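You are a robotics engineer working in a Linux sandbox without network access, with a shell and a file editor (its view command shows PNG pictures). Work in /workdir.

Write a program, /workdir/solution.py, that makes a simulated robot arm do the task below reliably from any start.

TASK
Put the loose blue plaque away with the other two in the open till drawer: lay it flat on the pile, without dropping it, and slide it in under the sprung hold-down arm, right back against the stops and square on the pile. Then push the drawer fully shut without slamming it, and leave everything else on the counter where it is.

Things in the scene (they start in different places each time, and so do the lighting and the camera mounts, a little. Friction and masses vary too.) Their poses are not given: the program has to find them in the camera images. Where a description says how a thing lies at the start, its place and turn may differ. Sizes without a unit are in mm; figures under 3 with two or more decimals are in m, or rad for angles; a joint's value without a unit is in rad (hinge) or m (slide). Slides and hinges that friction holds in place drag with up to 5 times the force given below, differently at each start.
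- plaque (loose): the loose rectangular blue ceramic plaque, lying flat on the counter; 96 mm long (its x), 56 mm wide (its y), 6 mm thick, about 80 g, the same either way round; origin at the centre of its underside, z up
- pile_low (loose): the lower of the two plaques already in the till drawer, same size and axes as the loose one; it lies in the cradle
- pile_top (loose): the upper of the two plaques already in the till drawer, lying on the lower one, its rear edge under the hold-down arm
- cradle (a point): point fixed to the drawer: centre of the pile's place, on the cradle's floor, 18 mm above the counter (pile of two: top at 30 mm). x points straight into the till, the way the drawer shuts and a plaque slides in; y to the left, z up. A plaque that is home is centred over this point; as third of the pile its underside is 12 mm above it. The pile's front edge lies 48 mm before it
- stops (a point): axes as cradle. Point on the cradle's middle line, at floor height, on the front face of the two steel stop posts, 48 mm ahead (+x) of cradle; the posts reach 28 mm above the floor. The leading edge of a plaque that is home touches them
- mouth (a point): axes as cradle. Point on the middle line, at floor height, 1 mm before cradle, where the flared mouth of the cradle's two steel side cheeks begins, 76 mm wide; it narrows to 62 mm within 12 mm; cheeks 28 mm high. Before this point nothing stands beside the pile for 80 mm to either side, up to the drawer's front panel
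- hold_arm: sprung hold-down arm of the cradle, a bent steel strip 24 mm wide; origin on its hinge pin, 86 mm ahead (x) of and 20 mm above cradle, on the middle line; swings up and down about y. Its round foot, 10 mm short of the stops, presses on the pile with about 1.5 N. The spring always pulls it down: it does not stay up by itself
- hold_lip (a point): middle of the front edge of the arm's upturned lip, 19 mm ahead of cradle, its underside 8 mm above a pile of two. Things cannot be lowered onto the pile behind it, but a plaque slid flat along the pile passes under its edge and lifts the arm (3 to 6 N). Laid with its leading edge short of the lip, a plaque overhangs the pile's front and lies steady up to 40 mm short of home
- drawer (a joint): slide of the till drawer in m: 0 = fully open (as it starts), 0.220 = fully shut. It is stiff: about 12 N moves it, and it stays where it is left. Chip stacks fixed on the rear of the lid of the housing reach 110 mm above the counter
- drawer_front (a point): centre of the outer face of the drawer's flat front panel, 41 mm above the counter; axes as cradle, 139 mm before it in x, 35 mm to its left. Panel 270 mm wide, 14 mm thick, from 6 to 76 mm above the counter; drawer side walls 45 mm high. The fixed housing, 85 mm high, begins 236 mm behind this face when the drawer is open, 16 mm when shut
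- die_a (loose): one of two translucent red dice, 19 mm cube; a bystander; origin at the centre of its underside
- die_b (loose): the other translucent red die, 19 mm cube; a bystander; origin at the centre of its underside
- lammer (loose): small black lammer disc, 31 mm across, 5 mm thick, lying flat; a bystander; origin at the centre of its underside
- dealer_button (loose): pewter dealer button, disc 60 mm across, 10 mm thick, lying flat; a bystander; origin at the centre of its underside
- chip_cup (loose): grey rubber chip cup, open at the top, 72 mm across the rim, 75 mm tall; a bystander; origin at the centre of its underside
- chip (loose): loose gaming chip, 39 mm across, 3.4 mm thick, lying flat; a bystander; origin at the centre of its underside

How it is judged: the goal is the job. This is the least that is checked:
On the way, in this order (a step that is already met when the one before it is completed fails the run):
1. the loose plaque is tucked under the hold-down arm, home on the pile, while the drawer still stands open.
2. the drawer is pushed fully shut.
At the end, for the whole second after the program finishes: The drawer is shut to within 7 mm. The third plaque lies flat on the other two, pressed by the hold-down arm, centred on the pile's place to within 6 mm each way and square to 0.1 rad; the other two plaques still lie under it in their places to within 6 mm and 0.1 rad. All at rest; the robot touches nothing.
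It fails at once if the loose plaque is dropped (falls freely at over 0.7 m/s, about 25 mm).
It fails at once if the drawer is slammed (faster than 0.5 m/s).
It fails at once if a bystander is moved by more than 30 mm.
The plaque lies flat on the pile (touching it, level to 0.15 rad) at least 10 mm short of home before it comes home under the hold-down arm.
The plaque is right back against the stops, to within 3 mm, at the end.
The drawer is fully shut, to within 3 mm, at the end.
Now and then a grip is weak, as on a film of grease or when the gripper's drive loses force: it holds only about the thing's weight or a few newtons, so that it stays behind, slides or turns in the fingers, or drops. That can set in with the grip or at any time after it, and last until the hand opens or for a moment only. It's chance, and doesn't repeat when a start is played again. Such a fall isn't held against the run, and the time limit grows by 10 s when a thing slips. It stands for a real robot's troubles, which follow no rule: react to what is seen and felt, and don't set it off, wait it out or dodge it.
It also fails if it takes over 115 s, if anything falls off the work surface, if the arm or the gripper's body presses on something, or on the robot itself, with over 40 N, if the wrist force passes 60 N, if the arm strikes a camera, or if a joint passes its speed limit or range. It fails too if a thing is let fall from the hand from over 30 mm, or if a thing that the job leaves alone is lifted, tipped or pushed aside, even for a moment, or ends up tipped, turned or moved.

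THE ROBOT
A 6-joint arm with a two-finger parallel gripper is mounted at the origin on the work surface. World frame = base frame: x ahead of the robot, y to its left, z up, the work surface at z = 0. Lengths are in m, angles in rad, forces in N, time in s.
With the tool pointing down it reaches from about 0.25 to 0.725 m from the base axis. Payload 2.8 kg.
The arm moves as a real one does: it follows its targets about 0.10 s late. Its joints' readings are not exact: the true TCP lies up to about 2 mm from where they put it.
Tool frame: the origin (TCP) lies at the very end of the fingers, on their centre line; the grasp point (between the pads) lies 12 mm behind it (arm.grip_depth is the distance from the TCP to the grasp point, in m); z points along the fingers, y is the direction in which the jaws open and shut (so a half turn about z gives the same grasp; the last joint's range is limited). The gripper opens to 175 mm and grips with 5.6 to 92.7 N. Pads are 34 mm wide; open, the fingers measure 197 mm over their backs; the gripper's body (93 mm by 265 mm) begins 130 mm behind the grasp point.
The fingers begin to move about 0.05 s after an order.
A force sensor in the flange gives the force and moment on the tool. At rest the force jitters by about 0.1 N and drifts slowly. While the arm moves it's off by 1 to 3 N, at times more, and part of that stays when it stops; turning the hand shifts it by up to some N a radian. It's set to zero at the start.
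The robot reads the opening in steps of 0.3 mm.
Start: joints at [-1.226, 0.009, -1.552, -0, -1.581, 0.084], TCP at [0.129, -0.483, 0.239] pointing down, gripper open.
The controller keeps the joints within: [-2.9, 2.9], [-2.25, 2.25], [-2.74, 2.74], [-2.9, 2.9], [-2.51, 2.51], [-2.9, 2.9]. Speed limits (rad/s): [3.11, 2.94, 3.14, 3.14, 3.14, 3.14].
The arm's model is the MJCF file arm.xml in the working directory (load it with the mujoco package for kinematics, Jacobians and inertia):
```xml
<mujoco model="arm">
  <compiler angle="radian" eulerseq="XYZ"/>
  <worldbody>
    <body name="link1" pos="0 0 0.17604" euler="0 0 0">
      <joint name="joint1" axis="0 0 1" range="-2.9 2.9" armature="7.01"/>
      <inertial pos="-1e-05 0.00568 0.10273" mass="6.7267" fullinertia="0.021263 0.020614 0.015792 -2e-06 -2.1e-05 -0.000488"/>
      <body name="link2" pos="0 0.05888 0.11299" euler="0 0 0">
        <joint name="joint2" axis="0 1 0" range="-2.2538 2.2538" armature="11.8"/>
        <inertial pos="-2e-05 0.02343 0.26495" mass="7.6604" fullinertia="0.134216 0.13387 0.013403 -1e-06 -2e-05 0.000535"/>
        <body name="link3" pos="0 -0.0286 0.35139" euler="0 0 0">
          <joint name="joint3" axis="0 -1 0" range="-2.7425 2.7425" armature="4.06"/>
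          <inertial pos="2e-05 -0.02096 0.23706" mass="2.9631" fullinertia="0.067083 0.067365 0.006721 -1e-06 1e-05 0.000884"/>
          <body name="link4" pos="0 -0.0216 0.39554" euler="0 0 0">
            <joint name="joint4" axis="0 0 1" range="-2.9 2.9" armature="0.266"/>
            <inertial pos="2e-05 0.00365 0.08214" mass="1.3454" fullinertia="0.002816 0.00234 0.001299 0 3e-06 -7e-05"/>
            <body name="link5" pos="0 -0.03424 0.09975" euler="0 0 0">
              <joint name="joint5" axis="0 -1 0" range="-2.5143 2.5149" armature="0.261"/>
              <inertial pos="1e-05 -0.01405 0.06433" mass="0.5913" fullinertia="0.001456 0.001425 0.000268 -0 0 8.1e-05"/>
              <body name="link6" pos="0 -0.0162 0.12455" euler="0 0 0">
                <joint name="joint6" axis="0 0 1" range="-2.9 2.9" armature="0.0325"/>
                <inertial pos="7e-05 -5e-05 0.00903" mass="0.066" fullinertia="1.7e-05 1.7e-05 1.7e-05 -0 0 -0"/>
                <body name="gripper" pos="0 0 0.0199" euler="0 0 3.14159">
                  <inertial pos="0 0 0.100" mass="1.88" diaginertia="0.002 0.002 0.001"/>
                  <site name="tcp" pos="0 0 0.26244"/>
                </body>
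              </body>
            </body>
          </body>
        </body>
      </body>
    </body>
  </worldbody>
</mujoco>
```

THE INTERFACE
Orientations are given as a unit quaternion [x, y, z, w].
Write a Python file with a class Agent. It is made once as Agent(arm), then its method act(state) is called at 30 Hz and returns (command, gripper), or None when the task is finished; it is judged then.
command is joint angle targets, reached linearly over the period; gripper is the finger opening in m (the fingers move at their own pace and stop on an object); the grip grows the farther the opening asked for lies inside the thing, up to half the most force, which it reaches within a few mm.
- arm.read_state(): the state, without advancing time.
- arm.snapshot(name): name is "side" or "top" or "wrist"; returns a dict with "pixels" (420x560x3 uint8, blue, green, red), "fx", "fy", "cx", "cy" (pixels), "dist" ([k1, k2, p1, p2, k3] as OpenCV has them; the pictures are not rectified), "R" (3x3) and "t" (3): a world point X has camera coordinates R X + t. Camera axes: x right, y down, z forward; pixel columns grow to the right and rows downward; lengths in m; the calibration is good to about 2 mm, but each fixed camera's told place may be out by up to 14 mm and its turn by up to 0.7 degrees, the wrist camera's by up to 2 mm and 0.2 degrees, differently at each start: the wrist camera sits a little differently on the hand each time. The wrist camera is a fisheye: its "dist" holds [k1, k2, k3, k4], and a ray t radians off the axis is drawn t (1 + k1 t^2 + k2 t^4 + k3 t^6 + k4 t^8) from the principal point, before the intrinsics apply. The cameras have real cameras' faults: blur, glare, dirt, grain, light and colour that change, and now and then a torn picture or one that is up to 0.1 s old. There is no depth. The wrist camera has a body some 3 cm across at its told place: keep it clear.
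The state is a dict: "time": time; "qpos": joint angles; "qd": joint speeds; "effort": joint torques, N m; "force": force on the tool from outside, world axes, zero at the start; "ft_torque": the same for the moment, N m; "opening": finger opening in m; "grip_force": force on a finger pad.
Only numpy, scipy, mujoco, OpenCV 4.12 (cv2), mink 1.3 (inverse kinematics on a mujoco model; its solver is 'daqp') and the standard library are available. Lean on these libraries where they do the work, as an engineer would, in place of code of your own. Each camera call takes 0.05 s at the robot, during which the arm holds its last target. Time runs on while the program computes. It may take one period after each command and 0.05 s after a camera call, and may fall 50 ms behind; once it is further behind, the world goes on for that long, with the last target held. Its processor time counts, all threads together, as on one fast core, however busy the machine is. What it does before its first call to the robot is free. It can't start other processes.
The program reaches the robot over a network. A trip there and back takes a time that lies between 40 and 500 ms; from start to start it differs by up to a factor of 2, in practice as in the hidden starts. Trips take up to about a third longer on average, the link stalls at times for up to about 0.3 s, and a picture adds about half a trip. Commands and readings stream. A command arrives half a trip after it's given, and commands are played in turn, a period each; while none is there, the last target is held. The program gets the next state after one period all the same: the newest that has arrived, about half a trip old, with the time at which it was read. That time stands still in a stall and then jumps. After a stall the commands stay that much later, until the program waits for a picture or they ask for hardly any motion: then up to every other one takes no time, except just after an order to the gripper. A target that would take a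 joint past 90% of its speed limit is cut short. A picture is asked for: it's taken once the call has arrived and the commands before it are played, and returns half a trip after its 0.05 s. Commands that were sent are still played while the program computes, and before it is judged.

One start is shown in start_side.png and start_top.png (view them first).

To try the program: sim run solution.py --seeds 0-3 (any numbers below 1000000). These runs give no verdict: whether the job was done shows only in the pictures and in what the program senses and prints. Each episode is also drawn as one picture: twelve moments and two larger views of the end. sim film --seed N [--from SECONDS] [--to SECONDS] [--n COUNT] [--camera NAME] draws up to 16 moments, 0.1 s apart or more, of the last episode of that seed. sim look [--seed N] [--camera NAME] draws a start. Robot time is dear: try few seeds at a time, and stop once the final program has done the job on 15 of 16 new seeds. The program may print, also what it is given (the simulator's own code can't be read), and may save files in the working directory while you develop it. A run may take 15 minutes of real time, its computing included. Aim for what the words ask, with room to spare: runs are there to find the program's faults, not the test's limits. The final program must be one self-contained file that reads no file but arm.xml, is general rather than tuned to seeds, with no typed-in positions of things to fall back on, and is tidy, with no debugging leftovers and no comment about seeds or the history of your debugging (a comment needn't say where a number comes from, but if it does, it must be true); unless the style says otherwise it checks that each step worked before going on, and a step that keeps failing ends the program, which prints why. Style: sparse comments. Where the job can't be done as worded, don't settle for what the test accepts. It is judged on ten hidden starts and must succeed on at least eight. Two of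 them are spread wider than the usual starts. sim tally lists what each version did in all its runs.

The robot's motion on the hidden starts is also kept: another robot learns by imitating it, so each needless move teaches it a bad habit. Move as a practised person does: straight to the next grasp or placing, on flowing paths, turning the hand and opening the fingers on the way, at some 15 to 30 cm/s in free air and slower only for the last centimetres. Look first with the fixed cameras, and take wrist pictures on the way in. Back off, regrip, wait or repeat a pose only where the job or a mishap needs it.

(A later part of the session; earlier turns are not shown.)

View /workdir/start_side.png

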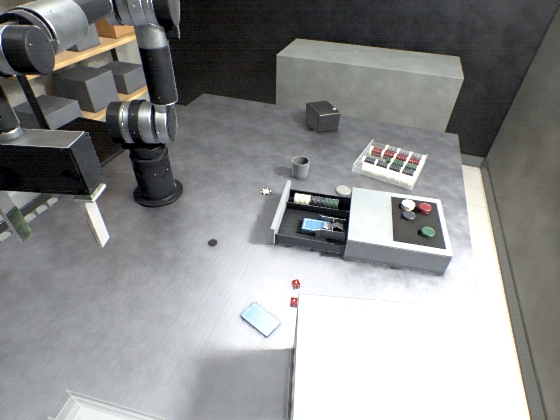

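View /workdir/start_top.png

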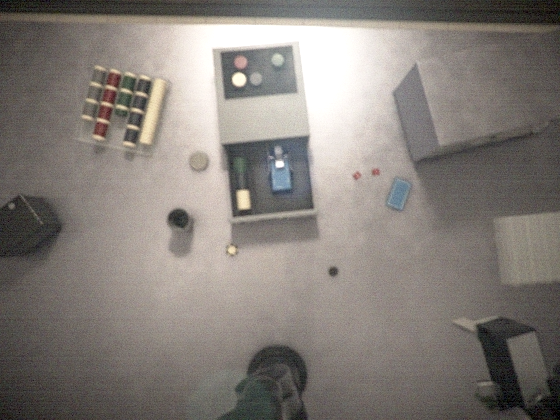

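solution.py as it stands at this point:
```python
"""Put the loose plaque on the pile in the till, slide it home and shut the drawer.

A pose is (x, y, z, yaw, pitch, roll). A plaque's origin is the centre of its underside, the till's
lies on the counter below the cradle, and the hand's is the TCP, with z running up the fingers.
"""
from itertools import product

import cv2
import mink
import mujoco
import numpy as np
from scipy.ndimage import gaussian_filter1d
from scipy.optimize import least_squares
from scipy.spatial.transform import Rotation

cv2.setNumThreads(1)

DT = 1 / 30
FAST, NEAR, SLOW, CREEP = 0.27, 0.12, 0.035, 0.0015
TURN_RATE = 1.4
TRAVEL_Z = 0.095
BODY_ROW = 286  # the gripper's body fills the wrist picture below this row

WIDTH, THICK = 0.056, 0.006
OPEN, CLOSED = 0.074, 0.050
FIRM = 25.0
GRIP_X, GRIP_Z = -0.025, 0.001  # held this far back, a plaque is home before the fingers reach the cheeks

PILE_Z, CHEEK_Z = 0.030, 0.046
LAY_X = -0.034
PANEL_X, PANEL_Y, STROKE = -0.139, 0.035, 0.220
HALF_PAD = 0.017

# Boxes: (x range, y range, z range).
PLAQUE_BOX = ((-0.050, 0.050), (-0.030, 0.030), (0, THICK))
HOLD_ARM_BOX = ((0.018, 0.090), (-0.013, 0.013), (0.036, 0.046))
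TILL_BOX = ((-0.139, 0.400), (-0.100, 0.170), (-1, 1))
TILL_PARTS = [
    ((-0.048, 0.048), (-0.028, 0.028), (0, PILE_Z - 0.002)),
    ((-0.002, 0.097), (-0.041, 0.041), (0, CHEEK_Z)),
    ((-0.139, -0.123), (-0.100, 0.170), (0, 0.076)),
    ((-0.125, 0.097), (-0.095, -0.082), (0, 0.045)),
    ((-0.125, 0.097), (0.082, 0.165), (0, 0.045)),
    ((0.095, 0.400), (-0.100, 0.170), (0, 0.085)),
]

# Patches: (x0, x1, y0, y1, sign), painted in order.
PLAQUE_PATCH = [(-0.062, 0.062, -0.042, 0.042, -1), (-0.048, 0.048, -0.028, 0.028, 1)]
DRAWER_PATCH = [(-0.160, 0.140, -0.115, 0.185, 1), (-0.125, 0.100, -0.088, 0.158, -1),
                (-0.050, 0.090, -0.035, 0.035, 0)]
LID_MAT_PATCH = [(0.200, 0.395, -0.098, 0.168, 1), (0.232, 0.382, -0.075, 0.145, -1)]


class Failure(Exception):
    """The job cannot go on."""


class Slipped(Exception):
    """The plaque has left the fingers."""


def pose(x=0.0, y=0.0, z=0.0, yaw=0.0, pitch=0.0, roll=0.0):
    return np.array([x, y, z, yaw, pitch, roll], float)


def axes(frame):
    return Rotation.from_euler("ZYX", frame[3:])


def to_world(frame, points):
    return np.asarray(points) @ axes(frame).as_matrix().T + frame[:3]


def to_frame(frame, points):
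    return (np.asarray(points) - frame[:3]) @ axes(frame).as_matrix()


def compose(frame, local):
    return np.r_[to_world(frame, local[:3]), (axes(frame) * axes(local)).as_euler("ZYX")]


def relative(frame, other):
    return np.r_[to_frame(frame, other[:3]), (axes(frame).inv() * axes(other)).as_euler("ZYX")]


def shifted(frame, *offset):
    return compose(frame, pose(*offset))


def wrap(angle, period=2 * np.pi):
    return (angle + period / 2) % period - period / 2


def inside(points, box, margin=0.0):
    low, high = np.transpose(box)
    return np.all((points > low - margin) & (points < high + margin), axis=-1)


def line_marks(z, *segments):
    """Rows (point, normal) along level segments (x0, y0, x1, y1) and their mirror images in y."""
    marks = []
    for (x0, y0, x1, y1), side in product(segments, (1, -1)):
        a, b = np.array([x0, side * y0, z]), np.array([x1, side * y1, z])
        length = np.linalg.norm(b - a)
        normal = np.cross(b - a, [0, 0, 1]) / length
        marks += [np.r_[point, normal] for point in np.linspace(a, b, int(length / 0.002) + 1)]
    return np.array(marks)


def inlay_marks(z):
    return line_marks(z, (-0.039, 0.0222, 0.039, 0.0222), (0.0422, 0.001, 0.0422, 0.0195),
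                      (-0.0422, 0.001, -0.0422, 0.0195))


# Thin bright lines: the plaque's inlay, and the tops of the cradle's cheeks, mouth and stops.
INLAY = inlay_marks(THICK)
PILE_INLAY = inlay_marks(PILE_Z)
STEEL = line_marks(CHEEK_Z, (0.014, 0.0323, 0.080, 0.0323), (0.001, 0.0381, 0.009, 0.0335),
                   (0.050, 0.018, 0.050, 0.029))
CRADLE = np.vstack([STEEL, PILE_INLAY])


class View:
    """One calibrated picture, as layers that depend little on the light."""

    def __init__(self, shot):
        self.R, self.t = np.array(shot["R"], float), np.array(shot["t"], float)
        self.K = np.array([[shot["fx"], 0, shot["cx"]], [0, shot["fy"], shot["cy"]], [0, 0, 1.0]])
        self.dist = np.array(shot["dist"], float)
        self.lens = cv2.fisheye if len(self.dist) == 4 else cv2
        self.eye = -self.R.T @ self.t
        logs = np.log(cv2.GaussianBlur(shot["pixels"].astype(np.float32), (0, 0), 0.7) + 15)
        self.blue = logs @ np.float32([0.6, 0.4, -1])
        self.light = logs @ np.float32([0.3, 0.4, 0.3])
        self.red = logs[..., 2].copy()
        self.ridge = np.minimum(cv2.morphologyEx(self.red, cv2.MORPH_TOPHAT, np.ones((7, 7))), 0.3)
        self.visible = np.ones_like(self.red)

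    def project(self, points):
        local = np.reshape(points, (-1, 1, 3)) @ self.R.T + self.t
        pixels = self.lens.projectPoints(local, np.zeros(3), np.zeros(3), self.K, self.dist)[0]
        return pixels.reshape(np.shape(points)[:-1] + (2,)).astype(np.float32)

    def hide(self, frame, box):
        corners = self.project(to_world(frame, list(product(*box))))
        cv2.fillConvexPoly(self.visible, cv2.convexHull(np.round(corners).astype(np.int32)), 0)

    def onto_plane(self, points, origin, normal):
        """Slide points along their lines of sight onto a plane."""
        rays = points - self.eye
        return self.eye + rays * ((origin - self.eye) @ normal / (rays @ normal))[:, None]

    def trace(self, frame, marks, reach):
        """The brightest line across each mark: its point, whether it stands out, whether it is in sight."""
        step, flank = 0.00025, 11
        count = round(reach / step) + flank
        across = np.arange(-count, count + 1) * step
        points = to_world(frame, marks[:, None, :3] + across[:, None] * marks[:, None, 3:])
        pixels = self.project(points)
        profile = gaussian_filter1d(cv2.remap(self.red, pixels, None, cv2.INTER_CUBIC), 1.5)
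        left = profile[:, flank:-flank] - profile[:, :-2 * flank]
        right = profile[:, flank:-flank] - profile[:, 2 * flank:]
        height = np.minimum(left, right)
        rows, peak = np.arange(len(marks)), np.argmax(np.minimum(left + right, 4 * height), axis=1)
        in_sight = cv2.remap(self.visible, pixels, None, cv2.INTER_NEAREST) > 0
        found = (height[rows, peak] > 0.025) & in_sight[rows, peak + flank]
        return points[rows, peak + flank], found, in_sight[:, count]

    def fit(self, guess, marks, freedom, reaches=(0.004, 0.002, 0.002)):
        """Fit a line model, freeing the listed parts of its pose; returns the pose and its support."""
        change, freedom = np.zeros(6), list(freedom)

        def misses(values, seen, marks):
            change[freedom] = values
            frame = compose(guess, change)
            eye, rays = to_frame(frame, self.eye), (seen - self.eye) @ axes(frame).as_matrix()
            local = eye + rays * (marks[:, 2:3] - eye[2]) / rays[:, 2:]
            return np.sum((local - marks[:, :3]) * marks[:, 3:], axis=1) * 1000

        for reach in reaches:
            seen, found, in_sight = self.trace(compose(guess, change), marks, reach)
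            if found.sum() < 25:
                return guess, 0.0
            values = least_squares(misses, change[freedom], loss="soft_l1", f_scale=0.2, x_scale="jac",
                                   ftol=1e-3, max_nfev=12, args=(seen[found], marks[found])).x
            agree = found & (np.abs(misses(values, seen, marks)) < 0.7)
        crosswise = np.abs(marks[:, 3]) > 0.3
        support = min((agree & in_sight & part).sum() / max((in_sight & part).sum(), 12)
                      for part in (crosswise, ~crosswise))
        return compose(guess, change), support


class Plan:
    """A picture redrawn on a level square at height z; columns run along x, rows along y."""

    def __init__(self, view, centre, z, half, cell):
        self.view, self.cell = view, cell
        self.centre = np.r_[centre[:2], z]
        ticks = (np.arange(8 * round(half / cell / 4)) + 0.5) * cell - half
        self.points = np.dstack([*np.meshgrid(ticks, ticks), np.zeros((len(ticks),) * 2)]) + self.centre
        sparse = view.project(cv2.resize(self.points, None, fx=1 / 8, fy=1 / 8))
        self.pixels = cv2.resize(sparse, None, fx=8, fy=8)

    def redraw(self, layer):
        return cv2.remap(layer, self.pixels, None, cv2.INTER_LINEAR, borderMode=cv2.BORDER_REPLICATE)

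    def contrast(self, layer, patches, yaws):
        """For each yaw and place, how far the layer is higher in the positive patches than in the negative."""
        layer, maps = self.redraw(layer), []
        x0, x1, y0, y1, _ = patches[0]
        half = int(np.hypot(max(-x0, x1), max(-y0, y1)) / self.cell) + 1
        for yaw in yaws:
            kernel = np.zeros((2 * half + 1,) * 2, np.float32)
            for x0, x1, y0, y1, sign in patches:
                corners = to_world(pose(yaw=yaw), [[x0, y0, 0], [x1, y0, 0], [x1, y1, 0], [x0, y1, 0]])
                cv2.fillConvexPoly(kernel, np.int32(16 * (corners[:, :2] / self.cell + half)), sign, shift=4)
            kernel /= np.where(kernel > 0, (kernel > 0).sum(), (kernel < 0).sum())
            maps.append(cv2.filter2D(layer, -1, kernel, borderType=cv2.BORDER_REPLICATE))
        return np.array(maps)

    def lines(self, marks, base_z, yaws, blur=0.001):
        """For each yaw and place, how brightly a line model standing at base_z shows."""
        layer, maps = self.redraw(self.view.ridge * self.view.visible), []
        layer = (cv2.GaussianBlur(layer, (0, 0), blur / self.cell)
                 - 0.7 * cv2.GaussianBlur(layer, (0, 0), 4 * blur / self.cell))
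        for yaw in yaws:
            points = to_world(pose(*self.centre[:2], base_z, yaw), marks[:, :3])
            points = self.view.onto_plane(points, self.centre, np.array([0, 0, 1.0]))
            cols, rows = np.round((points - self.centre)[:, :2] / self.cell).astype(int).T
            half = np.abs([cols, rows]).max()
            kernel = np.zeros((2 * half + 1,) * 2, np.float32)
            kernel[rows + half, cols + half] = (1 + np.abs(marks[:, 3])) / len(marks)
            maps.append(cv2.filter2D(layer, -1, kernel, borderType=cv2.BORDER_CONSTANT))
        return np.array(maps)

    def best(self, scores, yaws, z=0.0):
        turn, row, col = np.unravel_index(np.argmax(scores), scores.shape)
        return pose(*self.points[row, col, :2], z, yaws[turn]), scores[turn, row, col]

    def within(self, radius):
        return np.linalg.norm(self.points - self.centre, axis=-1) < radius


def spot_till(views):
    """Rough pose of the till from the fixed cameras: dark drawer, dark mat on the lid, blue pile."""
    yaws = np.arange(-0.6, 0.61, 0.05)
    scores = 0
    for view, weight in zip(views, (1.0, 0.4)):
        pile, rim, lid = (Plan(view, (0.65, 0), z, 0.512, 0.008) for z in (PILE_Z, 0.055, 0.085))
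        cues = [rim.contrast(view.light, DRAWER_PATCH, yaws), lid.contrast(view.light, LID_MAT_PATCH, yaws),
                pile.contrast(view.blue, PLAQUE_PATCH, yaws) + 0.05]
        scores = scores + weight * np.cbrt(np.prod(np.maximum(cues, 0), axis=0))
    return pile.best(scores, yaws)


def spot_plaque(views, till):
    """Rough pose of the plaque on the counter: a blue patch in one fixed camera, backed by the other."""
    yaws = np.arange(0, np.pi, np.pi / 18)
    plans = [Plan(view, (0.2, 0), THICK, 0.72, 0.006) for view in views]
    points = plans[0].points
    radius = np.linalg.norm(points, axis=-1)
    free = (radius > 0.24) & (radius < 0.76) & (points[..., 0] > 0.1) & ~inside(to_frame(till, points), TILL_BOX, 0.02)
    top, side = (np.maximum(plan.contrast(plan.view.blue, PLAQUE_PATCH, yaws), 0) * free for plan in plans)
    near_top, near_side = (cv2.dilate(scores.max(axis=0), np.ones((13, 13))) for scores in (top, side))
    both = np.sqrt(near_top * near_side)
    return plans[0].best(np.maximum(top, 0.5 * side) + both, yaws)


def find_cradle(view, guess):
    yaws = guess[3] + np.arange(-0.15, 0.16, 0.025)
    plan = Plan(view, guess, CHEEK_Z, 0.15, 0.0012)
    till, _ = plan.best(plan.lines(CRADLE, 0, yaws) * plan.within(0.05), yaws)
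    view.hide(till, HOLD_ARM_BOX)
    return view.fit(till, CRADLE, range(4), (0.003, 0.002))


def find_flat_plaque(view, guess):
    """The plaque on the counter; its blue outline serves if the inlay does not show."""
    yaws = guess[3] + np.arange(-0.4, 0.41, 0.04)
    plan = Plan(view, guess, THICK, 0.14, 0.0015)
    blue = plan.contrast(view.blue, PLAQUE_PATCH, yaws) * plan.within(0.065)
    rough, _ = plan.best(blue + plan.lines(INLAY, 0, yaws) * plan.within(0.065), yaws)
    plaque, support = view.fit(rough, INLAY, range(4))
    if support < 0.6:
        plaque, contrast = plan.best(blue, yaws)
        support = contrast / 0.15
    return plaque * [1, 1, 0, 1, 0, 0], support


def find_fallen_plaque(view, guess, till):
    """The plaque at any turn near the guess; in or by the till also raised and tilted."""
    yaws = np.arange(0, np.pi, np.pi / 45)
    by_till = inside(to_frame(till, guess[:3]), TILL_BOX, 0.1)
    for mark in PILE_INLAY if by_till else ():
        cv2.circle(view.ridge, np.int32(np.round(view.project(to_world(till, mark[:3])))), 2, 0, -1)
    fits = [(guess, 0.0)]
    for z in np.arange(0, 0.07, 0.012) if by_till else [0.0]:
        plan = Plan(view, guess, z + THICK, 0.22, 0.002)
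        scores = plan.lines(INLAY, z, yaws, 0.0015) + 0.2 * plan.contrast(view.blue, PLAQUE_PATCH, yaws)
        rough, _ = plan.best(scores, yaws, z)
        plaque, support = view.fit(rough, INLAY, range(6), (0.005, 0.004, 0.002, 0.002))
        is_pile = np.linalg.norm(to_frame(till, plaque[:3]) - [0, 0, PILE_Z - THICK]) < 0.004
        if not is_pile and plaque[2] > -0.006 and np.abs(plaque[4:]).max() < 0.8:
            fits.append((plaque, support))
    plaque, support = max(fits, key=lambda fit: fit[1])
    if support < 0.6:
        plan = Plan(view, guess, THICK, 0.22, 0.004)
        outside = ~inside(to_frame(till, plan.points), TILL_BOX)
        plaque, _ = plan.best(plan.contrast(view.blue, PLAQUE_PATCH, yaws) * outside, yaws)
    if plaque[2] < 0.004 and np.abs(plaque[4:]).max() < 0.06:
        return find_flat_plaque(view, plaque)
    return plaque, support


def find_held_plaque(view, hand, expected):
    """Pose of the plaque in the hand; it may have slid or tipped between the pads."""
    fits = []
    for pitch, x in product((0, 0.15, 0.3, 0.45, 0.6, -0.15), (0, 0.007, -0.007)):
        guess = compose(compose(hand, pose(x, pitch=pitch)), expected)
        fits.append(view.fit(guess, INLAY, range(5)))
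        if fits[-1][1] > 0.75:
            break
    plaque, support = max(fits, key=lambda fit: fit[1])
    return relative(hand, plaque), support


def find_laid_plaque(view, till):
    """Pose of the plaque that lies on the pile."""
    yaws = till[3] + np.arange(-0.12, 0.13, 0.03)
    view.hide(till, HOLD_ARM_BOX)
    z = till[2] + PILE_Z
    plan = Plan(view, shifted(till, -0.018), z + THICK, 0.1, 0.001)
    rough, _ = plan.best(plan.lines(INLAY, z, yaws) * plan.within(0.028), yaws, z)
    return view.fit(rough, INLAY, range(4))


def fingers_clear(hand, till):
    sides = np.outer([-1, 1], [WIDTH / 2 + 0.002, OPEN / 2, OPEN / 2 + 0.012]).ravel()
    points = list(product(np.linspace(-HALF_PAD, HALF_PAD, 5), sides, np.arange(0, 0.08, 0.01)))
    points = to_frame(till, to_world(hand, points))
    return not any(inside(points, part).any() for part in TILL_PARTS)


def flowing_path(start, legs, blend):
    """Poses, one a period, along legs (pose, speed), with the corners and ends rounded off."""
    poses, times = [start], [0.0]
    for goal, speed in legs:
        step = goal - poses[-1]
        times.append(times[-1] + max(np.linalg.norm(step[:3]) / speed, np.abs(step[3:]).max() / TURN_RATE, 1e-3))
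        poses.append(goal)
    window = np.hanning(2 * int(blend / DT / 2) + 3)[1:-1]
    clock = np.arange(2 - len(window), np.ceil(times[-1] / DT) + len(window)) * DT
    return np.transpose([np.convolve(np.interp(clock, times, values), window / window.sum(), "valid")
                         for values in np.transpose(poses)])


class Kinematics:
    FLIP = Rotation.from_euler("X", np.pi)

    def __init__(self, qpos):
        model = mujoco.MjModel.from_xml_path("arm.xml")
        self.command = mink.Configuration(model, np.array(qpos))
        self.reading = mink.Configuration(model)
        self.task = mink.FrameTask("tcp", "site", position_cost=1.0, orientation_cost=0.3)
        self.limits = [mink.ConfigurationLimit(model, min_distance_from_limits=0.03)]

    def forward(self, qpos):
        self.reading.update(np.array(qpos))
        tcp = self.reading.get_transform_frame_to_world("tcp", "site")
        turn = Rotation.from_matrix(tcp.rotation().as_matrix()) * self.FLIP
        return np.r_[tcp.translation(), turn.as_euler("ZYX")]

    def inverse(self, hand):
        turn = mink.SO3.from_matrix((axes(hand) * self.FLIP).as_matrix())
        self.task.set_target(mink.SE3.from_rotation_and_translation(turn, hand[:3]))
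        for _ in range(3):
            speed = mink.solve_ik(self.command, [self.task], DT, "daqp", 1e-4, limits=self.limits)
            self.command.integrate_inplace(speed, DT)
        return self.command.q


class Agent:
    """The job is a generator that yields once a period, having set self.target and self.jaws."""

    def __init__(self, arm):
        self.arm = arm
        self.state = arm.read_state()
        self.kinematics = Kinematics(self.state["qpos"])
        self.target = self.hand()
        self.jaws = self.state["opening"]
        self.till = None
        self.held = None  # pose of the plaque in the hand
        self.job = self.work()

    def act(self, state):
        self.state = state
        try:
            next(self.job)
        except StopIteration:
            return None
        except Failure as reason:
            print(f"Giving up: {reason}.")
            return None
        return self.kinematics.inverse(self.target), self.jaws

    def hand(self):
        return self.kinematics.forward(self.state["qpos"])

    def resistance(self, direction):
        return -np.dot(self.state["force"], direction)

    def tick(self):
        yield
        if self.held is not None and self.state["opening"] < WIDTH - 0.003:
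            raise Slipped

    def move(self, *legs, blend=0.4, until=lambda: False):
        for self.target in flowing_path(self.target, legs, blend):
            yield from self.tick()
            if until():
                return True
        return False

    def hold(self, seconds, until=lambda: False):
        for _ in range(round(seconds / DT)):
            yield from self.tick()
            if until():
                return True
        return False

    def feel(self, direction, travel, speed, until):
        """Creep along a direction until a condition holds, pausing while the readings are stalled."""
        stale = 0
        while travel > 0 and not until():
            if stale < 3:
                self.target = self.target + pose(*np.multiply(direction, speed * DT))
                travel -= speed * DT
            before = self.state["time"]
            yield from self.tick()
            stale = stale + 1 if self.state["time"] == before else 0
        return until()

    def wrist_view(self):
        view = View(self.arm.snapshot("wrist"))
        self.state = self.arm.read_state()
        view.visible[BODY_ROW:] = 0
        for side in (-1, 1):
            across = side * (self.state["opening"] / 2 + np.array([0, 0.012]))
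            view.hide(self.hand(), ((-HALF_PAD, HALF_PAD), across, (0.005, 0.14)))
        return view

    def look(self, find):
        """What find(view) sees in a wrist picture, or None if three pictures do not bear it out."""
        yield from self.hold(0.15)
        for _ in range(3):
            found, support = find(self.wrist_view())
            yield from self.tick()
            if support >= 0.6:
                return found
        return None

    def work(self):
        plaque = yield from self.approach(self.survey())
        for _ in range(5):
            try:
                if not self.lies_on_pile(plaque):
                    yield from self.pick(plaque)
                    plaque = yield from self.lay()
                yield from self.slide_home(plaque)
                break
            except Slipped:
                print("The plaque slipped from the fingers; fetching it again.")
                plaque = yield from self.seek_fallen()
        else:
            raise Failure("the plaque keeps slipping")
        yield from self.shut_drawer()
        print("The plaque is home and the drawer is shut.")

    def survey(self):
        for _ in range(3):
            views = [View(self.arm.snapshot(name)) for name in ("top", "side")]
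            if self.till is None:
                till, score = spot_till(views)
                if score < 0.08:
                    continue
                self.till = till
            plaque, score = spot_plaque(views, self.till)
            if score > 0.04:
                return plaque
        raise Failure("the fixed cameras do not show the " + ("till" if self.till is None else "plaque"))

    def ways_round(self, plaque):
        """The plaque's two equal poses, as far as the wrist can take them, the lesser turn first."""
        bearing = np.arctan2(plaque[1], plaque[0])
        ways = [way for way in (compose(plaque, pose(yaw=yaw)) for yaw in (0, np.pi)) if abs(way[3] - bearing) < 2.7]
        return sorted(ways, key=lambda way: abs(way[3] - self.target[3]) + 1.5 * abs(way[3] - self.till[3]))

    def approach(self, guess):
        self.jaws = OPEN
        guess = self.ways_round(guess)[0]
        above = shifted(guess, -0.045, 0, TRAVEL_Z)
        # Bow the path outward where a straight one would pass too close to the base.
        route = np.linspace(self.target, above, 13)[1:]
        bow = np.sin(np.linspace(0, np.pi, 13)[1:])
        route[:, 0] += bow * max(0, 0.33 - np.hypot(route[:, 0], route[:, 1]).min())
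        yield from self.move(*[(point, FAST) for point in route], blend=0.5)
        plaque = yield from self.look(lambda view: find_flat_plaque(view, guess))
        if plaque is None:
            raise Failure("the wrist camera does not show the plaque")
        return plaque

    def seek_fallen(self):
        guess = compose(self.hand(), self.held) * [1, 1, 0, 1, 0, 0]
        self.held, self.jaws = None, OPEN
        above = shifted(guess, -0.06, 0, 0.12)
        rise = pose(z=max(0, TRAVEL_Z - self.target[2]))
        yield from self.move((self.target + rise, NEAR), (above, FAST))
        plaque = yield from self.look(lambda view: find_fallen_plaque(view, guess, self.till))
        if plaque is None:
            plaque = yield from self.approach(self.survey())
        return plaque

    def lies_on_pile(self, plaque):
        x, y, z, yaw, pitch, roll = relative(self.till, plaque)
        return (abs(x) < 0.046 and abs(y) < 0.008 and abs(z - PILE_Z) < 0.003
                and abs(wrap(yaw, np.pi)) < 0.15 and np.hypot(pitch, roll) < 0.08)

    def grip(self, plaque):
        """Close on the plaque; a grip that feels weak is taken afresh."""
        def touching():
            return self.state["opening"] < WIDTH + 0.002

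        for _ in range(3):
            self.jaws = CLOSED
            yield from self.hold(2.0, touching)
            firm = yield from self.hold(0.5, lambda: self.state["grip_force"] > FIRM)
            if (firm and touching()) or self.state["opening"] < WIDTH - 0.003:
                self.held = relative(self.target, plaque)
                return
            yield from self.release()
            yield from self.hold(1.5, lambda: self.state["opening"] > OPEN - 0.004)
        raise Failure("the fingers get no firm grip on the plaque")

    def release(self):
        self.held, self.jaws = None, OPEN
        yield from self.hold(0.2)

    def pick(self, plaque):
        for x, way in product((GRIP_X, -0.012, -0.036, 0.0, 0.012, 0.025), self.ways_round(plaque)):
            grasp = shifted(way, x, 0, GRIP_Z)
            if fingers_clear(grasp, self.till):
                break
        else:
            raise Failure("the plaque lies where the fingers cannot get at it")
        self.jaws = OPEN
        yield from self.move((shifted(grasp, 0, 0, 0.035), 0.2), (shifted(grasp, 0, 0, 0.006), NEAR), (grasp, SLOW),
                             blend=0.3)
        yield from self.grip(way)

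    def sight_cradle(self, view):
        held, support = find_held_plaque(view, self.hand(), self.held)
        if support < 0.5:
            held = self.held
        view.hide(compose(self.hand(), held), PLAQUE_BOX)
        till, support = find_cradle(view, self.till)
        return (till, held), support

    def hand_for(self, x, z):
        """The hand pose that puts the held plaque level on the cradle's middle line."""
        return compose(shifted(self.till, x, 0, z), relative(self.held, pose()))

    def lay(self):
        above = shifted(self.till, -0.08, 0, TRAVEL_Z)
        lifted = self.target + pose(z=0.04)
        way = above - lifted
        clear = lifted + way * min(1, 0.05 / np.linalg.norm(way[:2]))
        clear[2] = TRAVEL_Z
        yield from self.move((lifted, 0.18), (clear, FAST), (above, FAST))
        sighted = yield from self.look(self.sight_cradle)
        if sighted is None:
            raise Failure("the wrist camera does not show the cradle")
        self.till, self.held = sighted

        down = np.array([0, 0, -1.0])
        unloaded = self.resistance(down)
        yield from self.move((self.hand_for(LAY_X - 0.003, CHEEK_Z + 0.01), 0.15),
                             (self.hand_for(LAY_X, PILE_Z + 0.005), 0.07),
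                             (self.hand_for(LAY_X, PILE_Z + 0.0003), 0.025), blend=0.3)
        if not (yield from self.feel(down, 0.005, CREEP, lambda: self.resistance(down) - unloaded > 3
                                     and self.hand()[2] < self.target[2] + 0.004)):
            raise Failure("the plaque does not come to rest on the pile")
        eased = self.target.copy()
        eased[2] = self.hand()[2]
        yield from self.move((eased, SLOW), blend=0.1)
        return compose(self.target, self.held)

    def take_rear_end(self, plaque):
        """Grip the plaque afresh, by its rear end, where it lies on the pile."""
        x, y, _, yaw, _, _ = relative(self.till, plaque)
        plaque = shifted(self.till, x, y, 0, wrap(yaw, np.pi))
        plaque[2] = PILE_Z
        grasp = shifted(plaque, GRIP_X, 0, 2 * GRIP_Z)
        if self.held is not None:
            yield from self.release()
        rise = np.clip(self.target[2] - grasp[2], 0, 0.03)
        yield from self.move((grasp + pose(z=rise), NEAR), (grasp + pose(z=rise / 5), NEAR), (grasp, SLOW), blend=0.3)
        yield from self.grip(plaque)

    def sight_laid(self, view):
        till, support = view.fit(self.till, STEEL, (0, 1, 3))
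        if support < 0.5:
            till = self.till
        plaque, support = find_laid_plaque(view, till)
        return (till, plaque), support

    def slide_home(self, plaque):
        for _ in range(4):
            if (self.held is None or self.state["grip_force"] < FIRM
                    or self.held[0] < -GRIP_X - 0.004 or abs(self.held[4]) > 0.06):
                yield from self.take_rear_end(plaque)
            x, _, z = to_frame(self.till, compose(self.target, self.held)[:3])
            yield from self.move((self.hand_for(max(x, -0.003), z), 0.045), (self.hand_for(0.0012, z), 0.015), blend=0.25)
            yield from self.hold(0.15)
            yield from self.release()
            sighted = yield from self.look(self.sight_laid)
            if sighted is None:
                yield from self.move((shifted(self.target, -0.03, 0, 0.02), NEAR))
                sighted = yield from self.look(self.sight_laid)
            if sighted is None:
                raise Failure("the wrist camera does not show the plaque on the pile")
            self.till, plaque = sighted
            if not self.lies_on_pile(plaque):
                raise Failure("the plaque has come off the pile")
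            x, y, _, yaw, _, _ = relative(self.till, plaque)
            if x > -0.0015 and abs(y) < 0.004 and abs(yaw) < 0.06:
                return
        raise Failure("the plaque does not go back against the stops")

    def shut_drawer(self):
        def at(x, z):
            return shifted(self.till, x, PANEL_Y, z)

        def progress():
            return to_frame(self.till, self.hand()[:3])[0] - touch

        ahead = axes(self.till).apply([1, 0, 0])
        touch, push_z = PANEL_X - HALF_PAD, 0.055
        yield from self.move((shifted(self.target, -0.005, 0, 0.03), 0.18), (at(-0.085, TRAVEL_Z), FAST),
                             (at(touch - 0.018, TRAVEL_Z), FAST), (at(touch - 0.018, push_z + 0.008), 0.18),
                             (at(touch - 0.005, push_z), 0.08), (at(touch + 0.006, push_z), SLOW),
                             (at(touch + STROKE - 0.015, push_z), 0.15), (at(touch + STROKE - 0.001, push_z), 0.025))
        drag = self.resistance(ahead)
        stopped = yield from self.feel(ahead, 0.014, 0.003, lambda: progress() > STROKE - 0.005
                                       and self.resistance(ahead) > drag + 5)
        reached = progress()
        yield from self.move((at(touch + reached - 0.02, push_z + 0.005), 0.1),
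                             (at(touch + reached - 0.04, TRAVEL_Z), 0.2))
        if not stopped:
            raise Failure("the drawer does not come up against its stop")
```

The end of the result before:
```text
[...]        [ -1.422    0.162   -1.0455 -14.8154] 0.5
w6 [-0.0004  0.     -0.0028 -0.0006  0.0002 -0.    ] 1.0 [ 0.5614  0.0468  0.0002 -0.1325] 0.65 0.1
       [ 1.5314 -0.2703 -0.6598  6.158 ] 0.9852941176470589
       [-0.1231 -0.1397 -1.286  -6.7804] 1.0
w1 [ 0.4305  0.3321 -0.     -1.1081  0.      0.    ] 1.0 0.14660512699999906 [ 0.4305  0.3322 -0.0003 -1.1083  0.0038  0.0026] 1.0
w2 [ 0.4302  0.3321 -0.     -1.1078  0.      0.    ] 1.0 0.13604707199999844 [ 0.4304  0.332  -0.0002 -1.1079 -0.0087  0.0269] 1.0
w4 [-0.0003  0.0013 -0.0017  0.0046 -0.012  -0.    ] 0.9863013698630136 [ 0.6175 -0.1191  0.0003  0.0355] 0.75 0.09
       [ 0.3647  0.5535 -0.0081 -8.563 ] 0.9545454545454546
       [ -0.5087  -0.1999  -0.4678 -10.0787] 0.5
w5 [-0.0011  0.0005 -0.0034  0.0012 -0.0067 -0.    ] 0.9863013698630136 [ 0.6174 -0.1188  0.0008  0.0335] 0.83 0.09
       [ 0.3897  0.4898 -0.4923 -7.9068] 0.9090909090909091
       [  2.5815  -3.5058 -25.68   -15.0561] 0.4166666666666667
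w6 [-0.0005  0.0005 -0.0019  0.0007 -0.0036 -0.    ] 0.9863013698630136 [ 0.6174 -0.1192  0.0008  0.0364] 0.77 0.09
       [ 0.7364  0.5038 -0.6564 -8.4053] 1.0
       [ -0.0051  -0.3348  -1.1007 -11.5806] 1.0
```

```bash
cd /workdir; python - <<'E'
s=open('solution.py').read()
s=s.replace('0.0222','0.0221').replace('0.0422','0.0421')
s=s.replace('''    return view.fit(till, CRADLE, range(4), (0.003, 0.002))
''','''    for marks in (STEEL, CRADLE, PILE_INLAY):
        fitted, support = view.fit(till, marks, range(4), (0.003, 0.002))
        if support >= 0.6 and abs(fitted[2]) < 0.006:
            return fitted, support
    return till, 0.0
''')
s=s.replace('''        held, support = find_held_plaque(view, self.hand(), self.held)
        if support < 0.5:
            held = self.held
        view.hide(compose(self.hand(), held), PLAQUE_BOX)
        till, support = find_cradle(view, self.till)
        return (till, held), support
''','''        """Cradle and held plaque from one picture, so that the camera's own errors cancel."""
        held, support = find_held_plaque(view, self.hand(), self.held)
        view.hide(compose(self.hand(), held if support > 0.5 else self.held), PLAQUE_BOX)
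        till, till_support = find_cradle(view, self.till)
        held[2] -= till[2]
        till[2] = 0
        if support <= 0.5:
            held = self.held
        elif abs(held[2] - self.held[2]) < 0.002 and abs(held[4]) < 0.025:
            held[[2, 4, 5]] = self.held[[2, 4, 5]]
        return (till, held), till_support
''')
open('solution.py','w').write(s)
E
cat > dev_tail.py <<'E'

import pickle, sys
np.set_printoptions(precision=1, suppress=True, linewidth=170)
def _spy(name):
    f = globals()[name]
    def g(*a):
        r = f(*a)
        x = relative(a[1], r[0]) if name == 'find_laid_plaque' else r[0]
        print('%.1f' % _A.state['time'], name, x * 1e3, round(float(r[1]), 2))
        return r
    globals()[name] = g
for _n in [n for n in globals() if n.startswith(('find_', 'spot_'))]: _spy(_n)
_Base = Agent
class Agent(_Base):
    def __init__(s, arm):
        global _A
        _A = s
        s.log = []; s.pics = []
        class W:
            read_state = staticmethod(arm.read_state)
            @staticmethod
            def snapshot(n):
                p = arm.snapshot(n); s.pics.append(dict(p, name=n, state=arm.read_state(), till=s.till, held=s.held, target=s.target)); return p
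        super().__init__(W)
    def phase(s):
        g = s.job; n = []
        while g is not None and hasattr(g, 'gi_code'):
            n.append(g.gi_code.co_name); g = g.gi_yieldfrom
        return '/'.join(k for k in n[1:] if k != 'tick')
    def fault(s, r): return r
    def act(s, st):
        try: r = super().act(st)
        except Exception:
            import traceback; print(traceback.format_exc()); r = None
        s.log.append((s.phase(), s.target.copy(), s.hand(), s.jaws, st))
        if r is None:
            n = 'data/r_%05d.pkl' % (abs(s.pics[0]['t'][0]) * 1e7 % 1e5); print(n)
            pickle.dump((s.log, s.pics, s.till), open(n, 'wb'))
            return None
        return s.fault(r)
E
cat > plot.py <<'E'
from solution import *
import pickle,sys
np.set_printoptions(precision=1,suppress=True,linewidth=170)
log,pics,T=pickle.load(open(f'data/r_{sys.argv[1]}.pkl','rb'));k=int(sys.argv[3]) if len(sys.argv)>3 else 4
for i,(ph,t,h,j,st) in enumerate(log):
    if any(p in ph for p in sys.argv[2].split(',')) and (i%k==0 or ph!=log[i-1][0]):
        print(ph,'%.2f'%st['time'],relative(T,t)[:3]*1e3,np.array2string(relative(T,h)[:3]*1e3,precision=2),'F',st['force']@axes(T).as_matrix(),'%.1f %.1f'%(st['opening']*1e3,st['grip_force']))
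E
cat solution.py dev_tail.py > dev.py; sim run dev.py --seeds 0-3
```

```text
seed 0: ran (26.47 s, 0.96 s of it while the program computed)
  peaks (forces smoothed over 0.04 s; joint_speed as a share of its limit): {'wrist_N': 24.74, 'joint_speed': 0.34}
  printed:
    0.0 spot_till [ 590.   28.    0. -150.    0.    0.] 0.55
    0.0 spot_plaque [ 419.  -213.     0.  1221.7    0.     0. ] 0.2
    4.5 find_flat_plaque [  415.2  -216.      0.  -1923.5     0.      0. ] 1.0
    The plaque slipped from the fingers; fetching it again.
    8.5 find_flat_plaque [ 411.8 -215.2   -0.  1233.1    0.     0. ] 1.0
    8.5 find_fallen_plaque [ 411.8 -215.2   -0.  1233.1    0.     0. ] 1.0
    13.3 find_held_plaque [24.5 -0.1 -1.2 -7.9  4.9  0. ] 1.0
    13.3 find_cradle [ 587.3   25.     0.6 -147.3    0.     0. ] 1.0
    17.6 find_laid_plaque [ 0.3 -0.2 30.6  6.   0.   0. ] 1.0
    The plaque is home and the drawer is shut.
    data/r_78699.pkl
seed 1: ran (22.85 s, 0.59 s of it while the program computed)
  peaks (forces smoothed over 0.04 s; joint_speed as a share of its limit): {'wrist_N': 24.47, 'joint_speed': 0.26}
  printed:
    0.0 spot_till [566.  60.   0. 150.   0.   0.] 0.61
    0.0 spot_plaque [ 353.   441.     0.  1221.7    0.     0. ] 0.43
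    5.8 find_flat_plaque [ 360.9  424.6   -0.  1242.4    0.     0. ] 1.0
    10.2 find_held_plaque [24.7  1.7 -1.3 -8.3 12.2  0. ] 1.0
    10.2 find_cradle [576.2  49.6   0.1 132.1   0.    0. ] 1.0
    14.3 find_laid_plaque [ 0.1 -0.5 30.   0.8  0.   0. ] 1.0
    The plaque is home and the drawer is shut.
    data/r_78694.pkl
seed 2: ran (21.12 s, 0.61 s of it while the program computed)
  peaks (forces smoothed over 0.04 s; joint_speed as a share of its limit): {'wrist_N': 24.45, 'joint_speed': 0.3}
  printed:
    0.0 spot_till [ 574.   44.    0. -100.    0.    0.] 0.84
    0.0 spot_plaque [ 413.  -429.     0.  1221.7    0.     0. ] 0.55
    3.6 find_flat_plaque [  403.   -429.2    -0.  -1805.6     0.      0. ] 1.0
    8.4 find_held_plaque [24.4 -0.1 -1.4 -4.5  1.5  0. ] 1.0
    8.4 find_cradle [ 562.8   46.6   -0.7 -126.5    0.     0. ] 0.99
    12.4 find_laid_plaque [ 0.  -0.5 29.5 -3.   0.   0. ] 1.0
    The plaque is home and the drawer is shut.
    data/r_96620.pkl
seed 3: ran (24.86 s, 0.57 s of it while the program computed)
  peaks (forces smoothed over 0.04 s; joint_speed as a share of its limit): {'wrist_N': 26.29, 'joint_speed': 0.37}
  printed:
    0.0 spot_till [ 622. -132.    0.   50.    0.    0.] 0.75
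    0.0 spot_plaque [ 431.   321.     0.  2094.4    0.     0. ] 0.36
    6.3 find_flat_plaque [  430.8   332.      0.  -1107.9     0.      0. ] 1.0
    11.6 find_held_plaque [25.3  0.3 -0.4 -8.8  9.1 -0. ] 1.0
    11.6 find_cradle [ 617.8 -118.4    0.6   25.7    0.     0. ] 0.99
    16.1 find_laid_plaque [ 0.  -2.4 30.9 -0.6  0.   0. ] 1.0
    The plaque is home and the drawer is shut.
    data/r_60467.pkl
seed 0 drawn, picture: /workdir/pics/film_20_0.png
seed 1 drawn, picture: /workdir/pics/film_20_1.png
seed 2 drawn, picture: /workdir/pics/film_20_2.png
seed 3 drawn, picture: /workdir/pics/film_20_3.png
4 run
```

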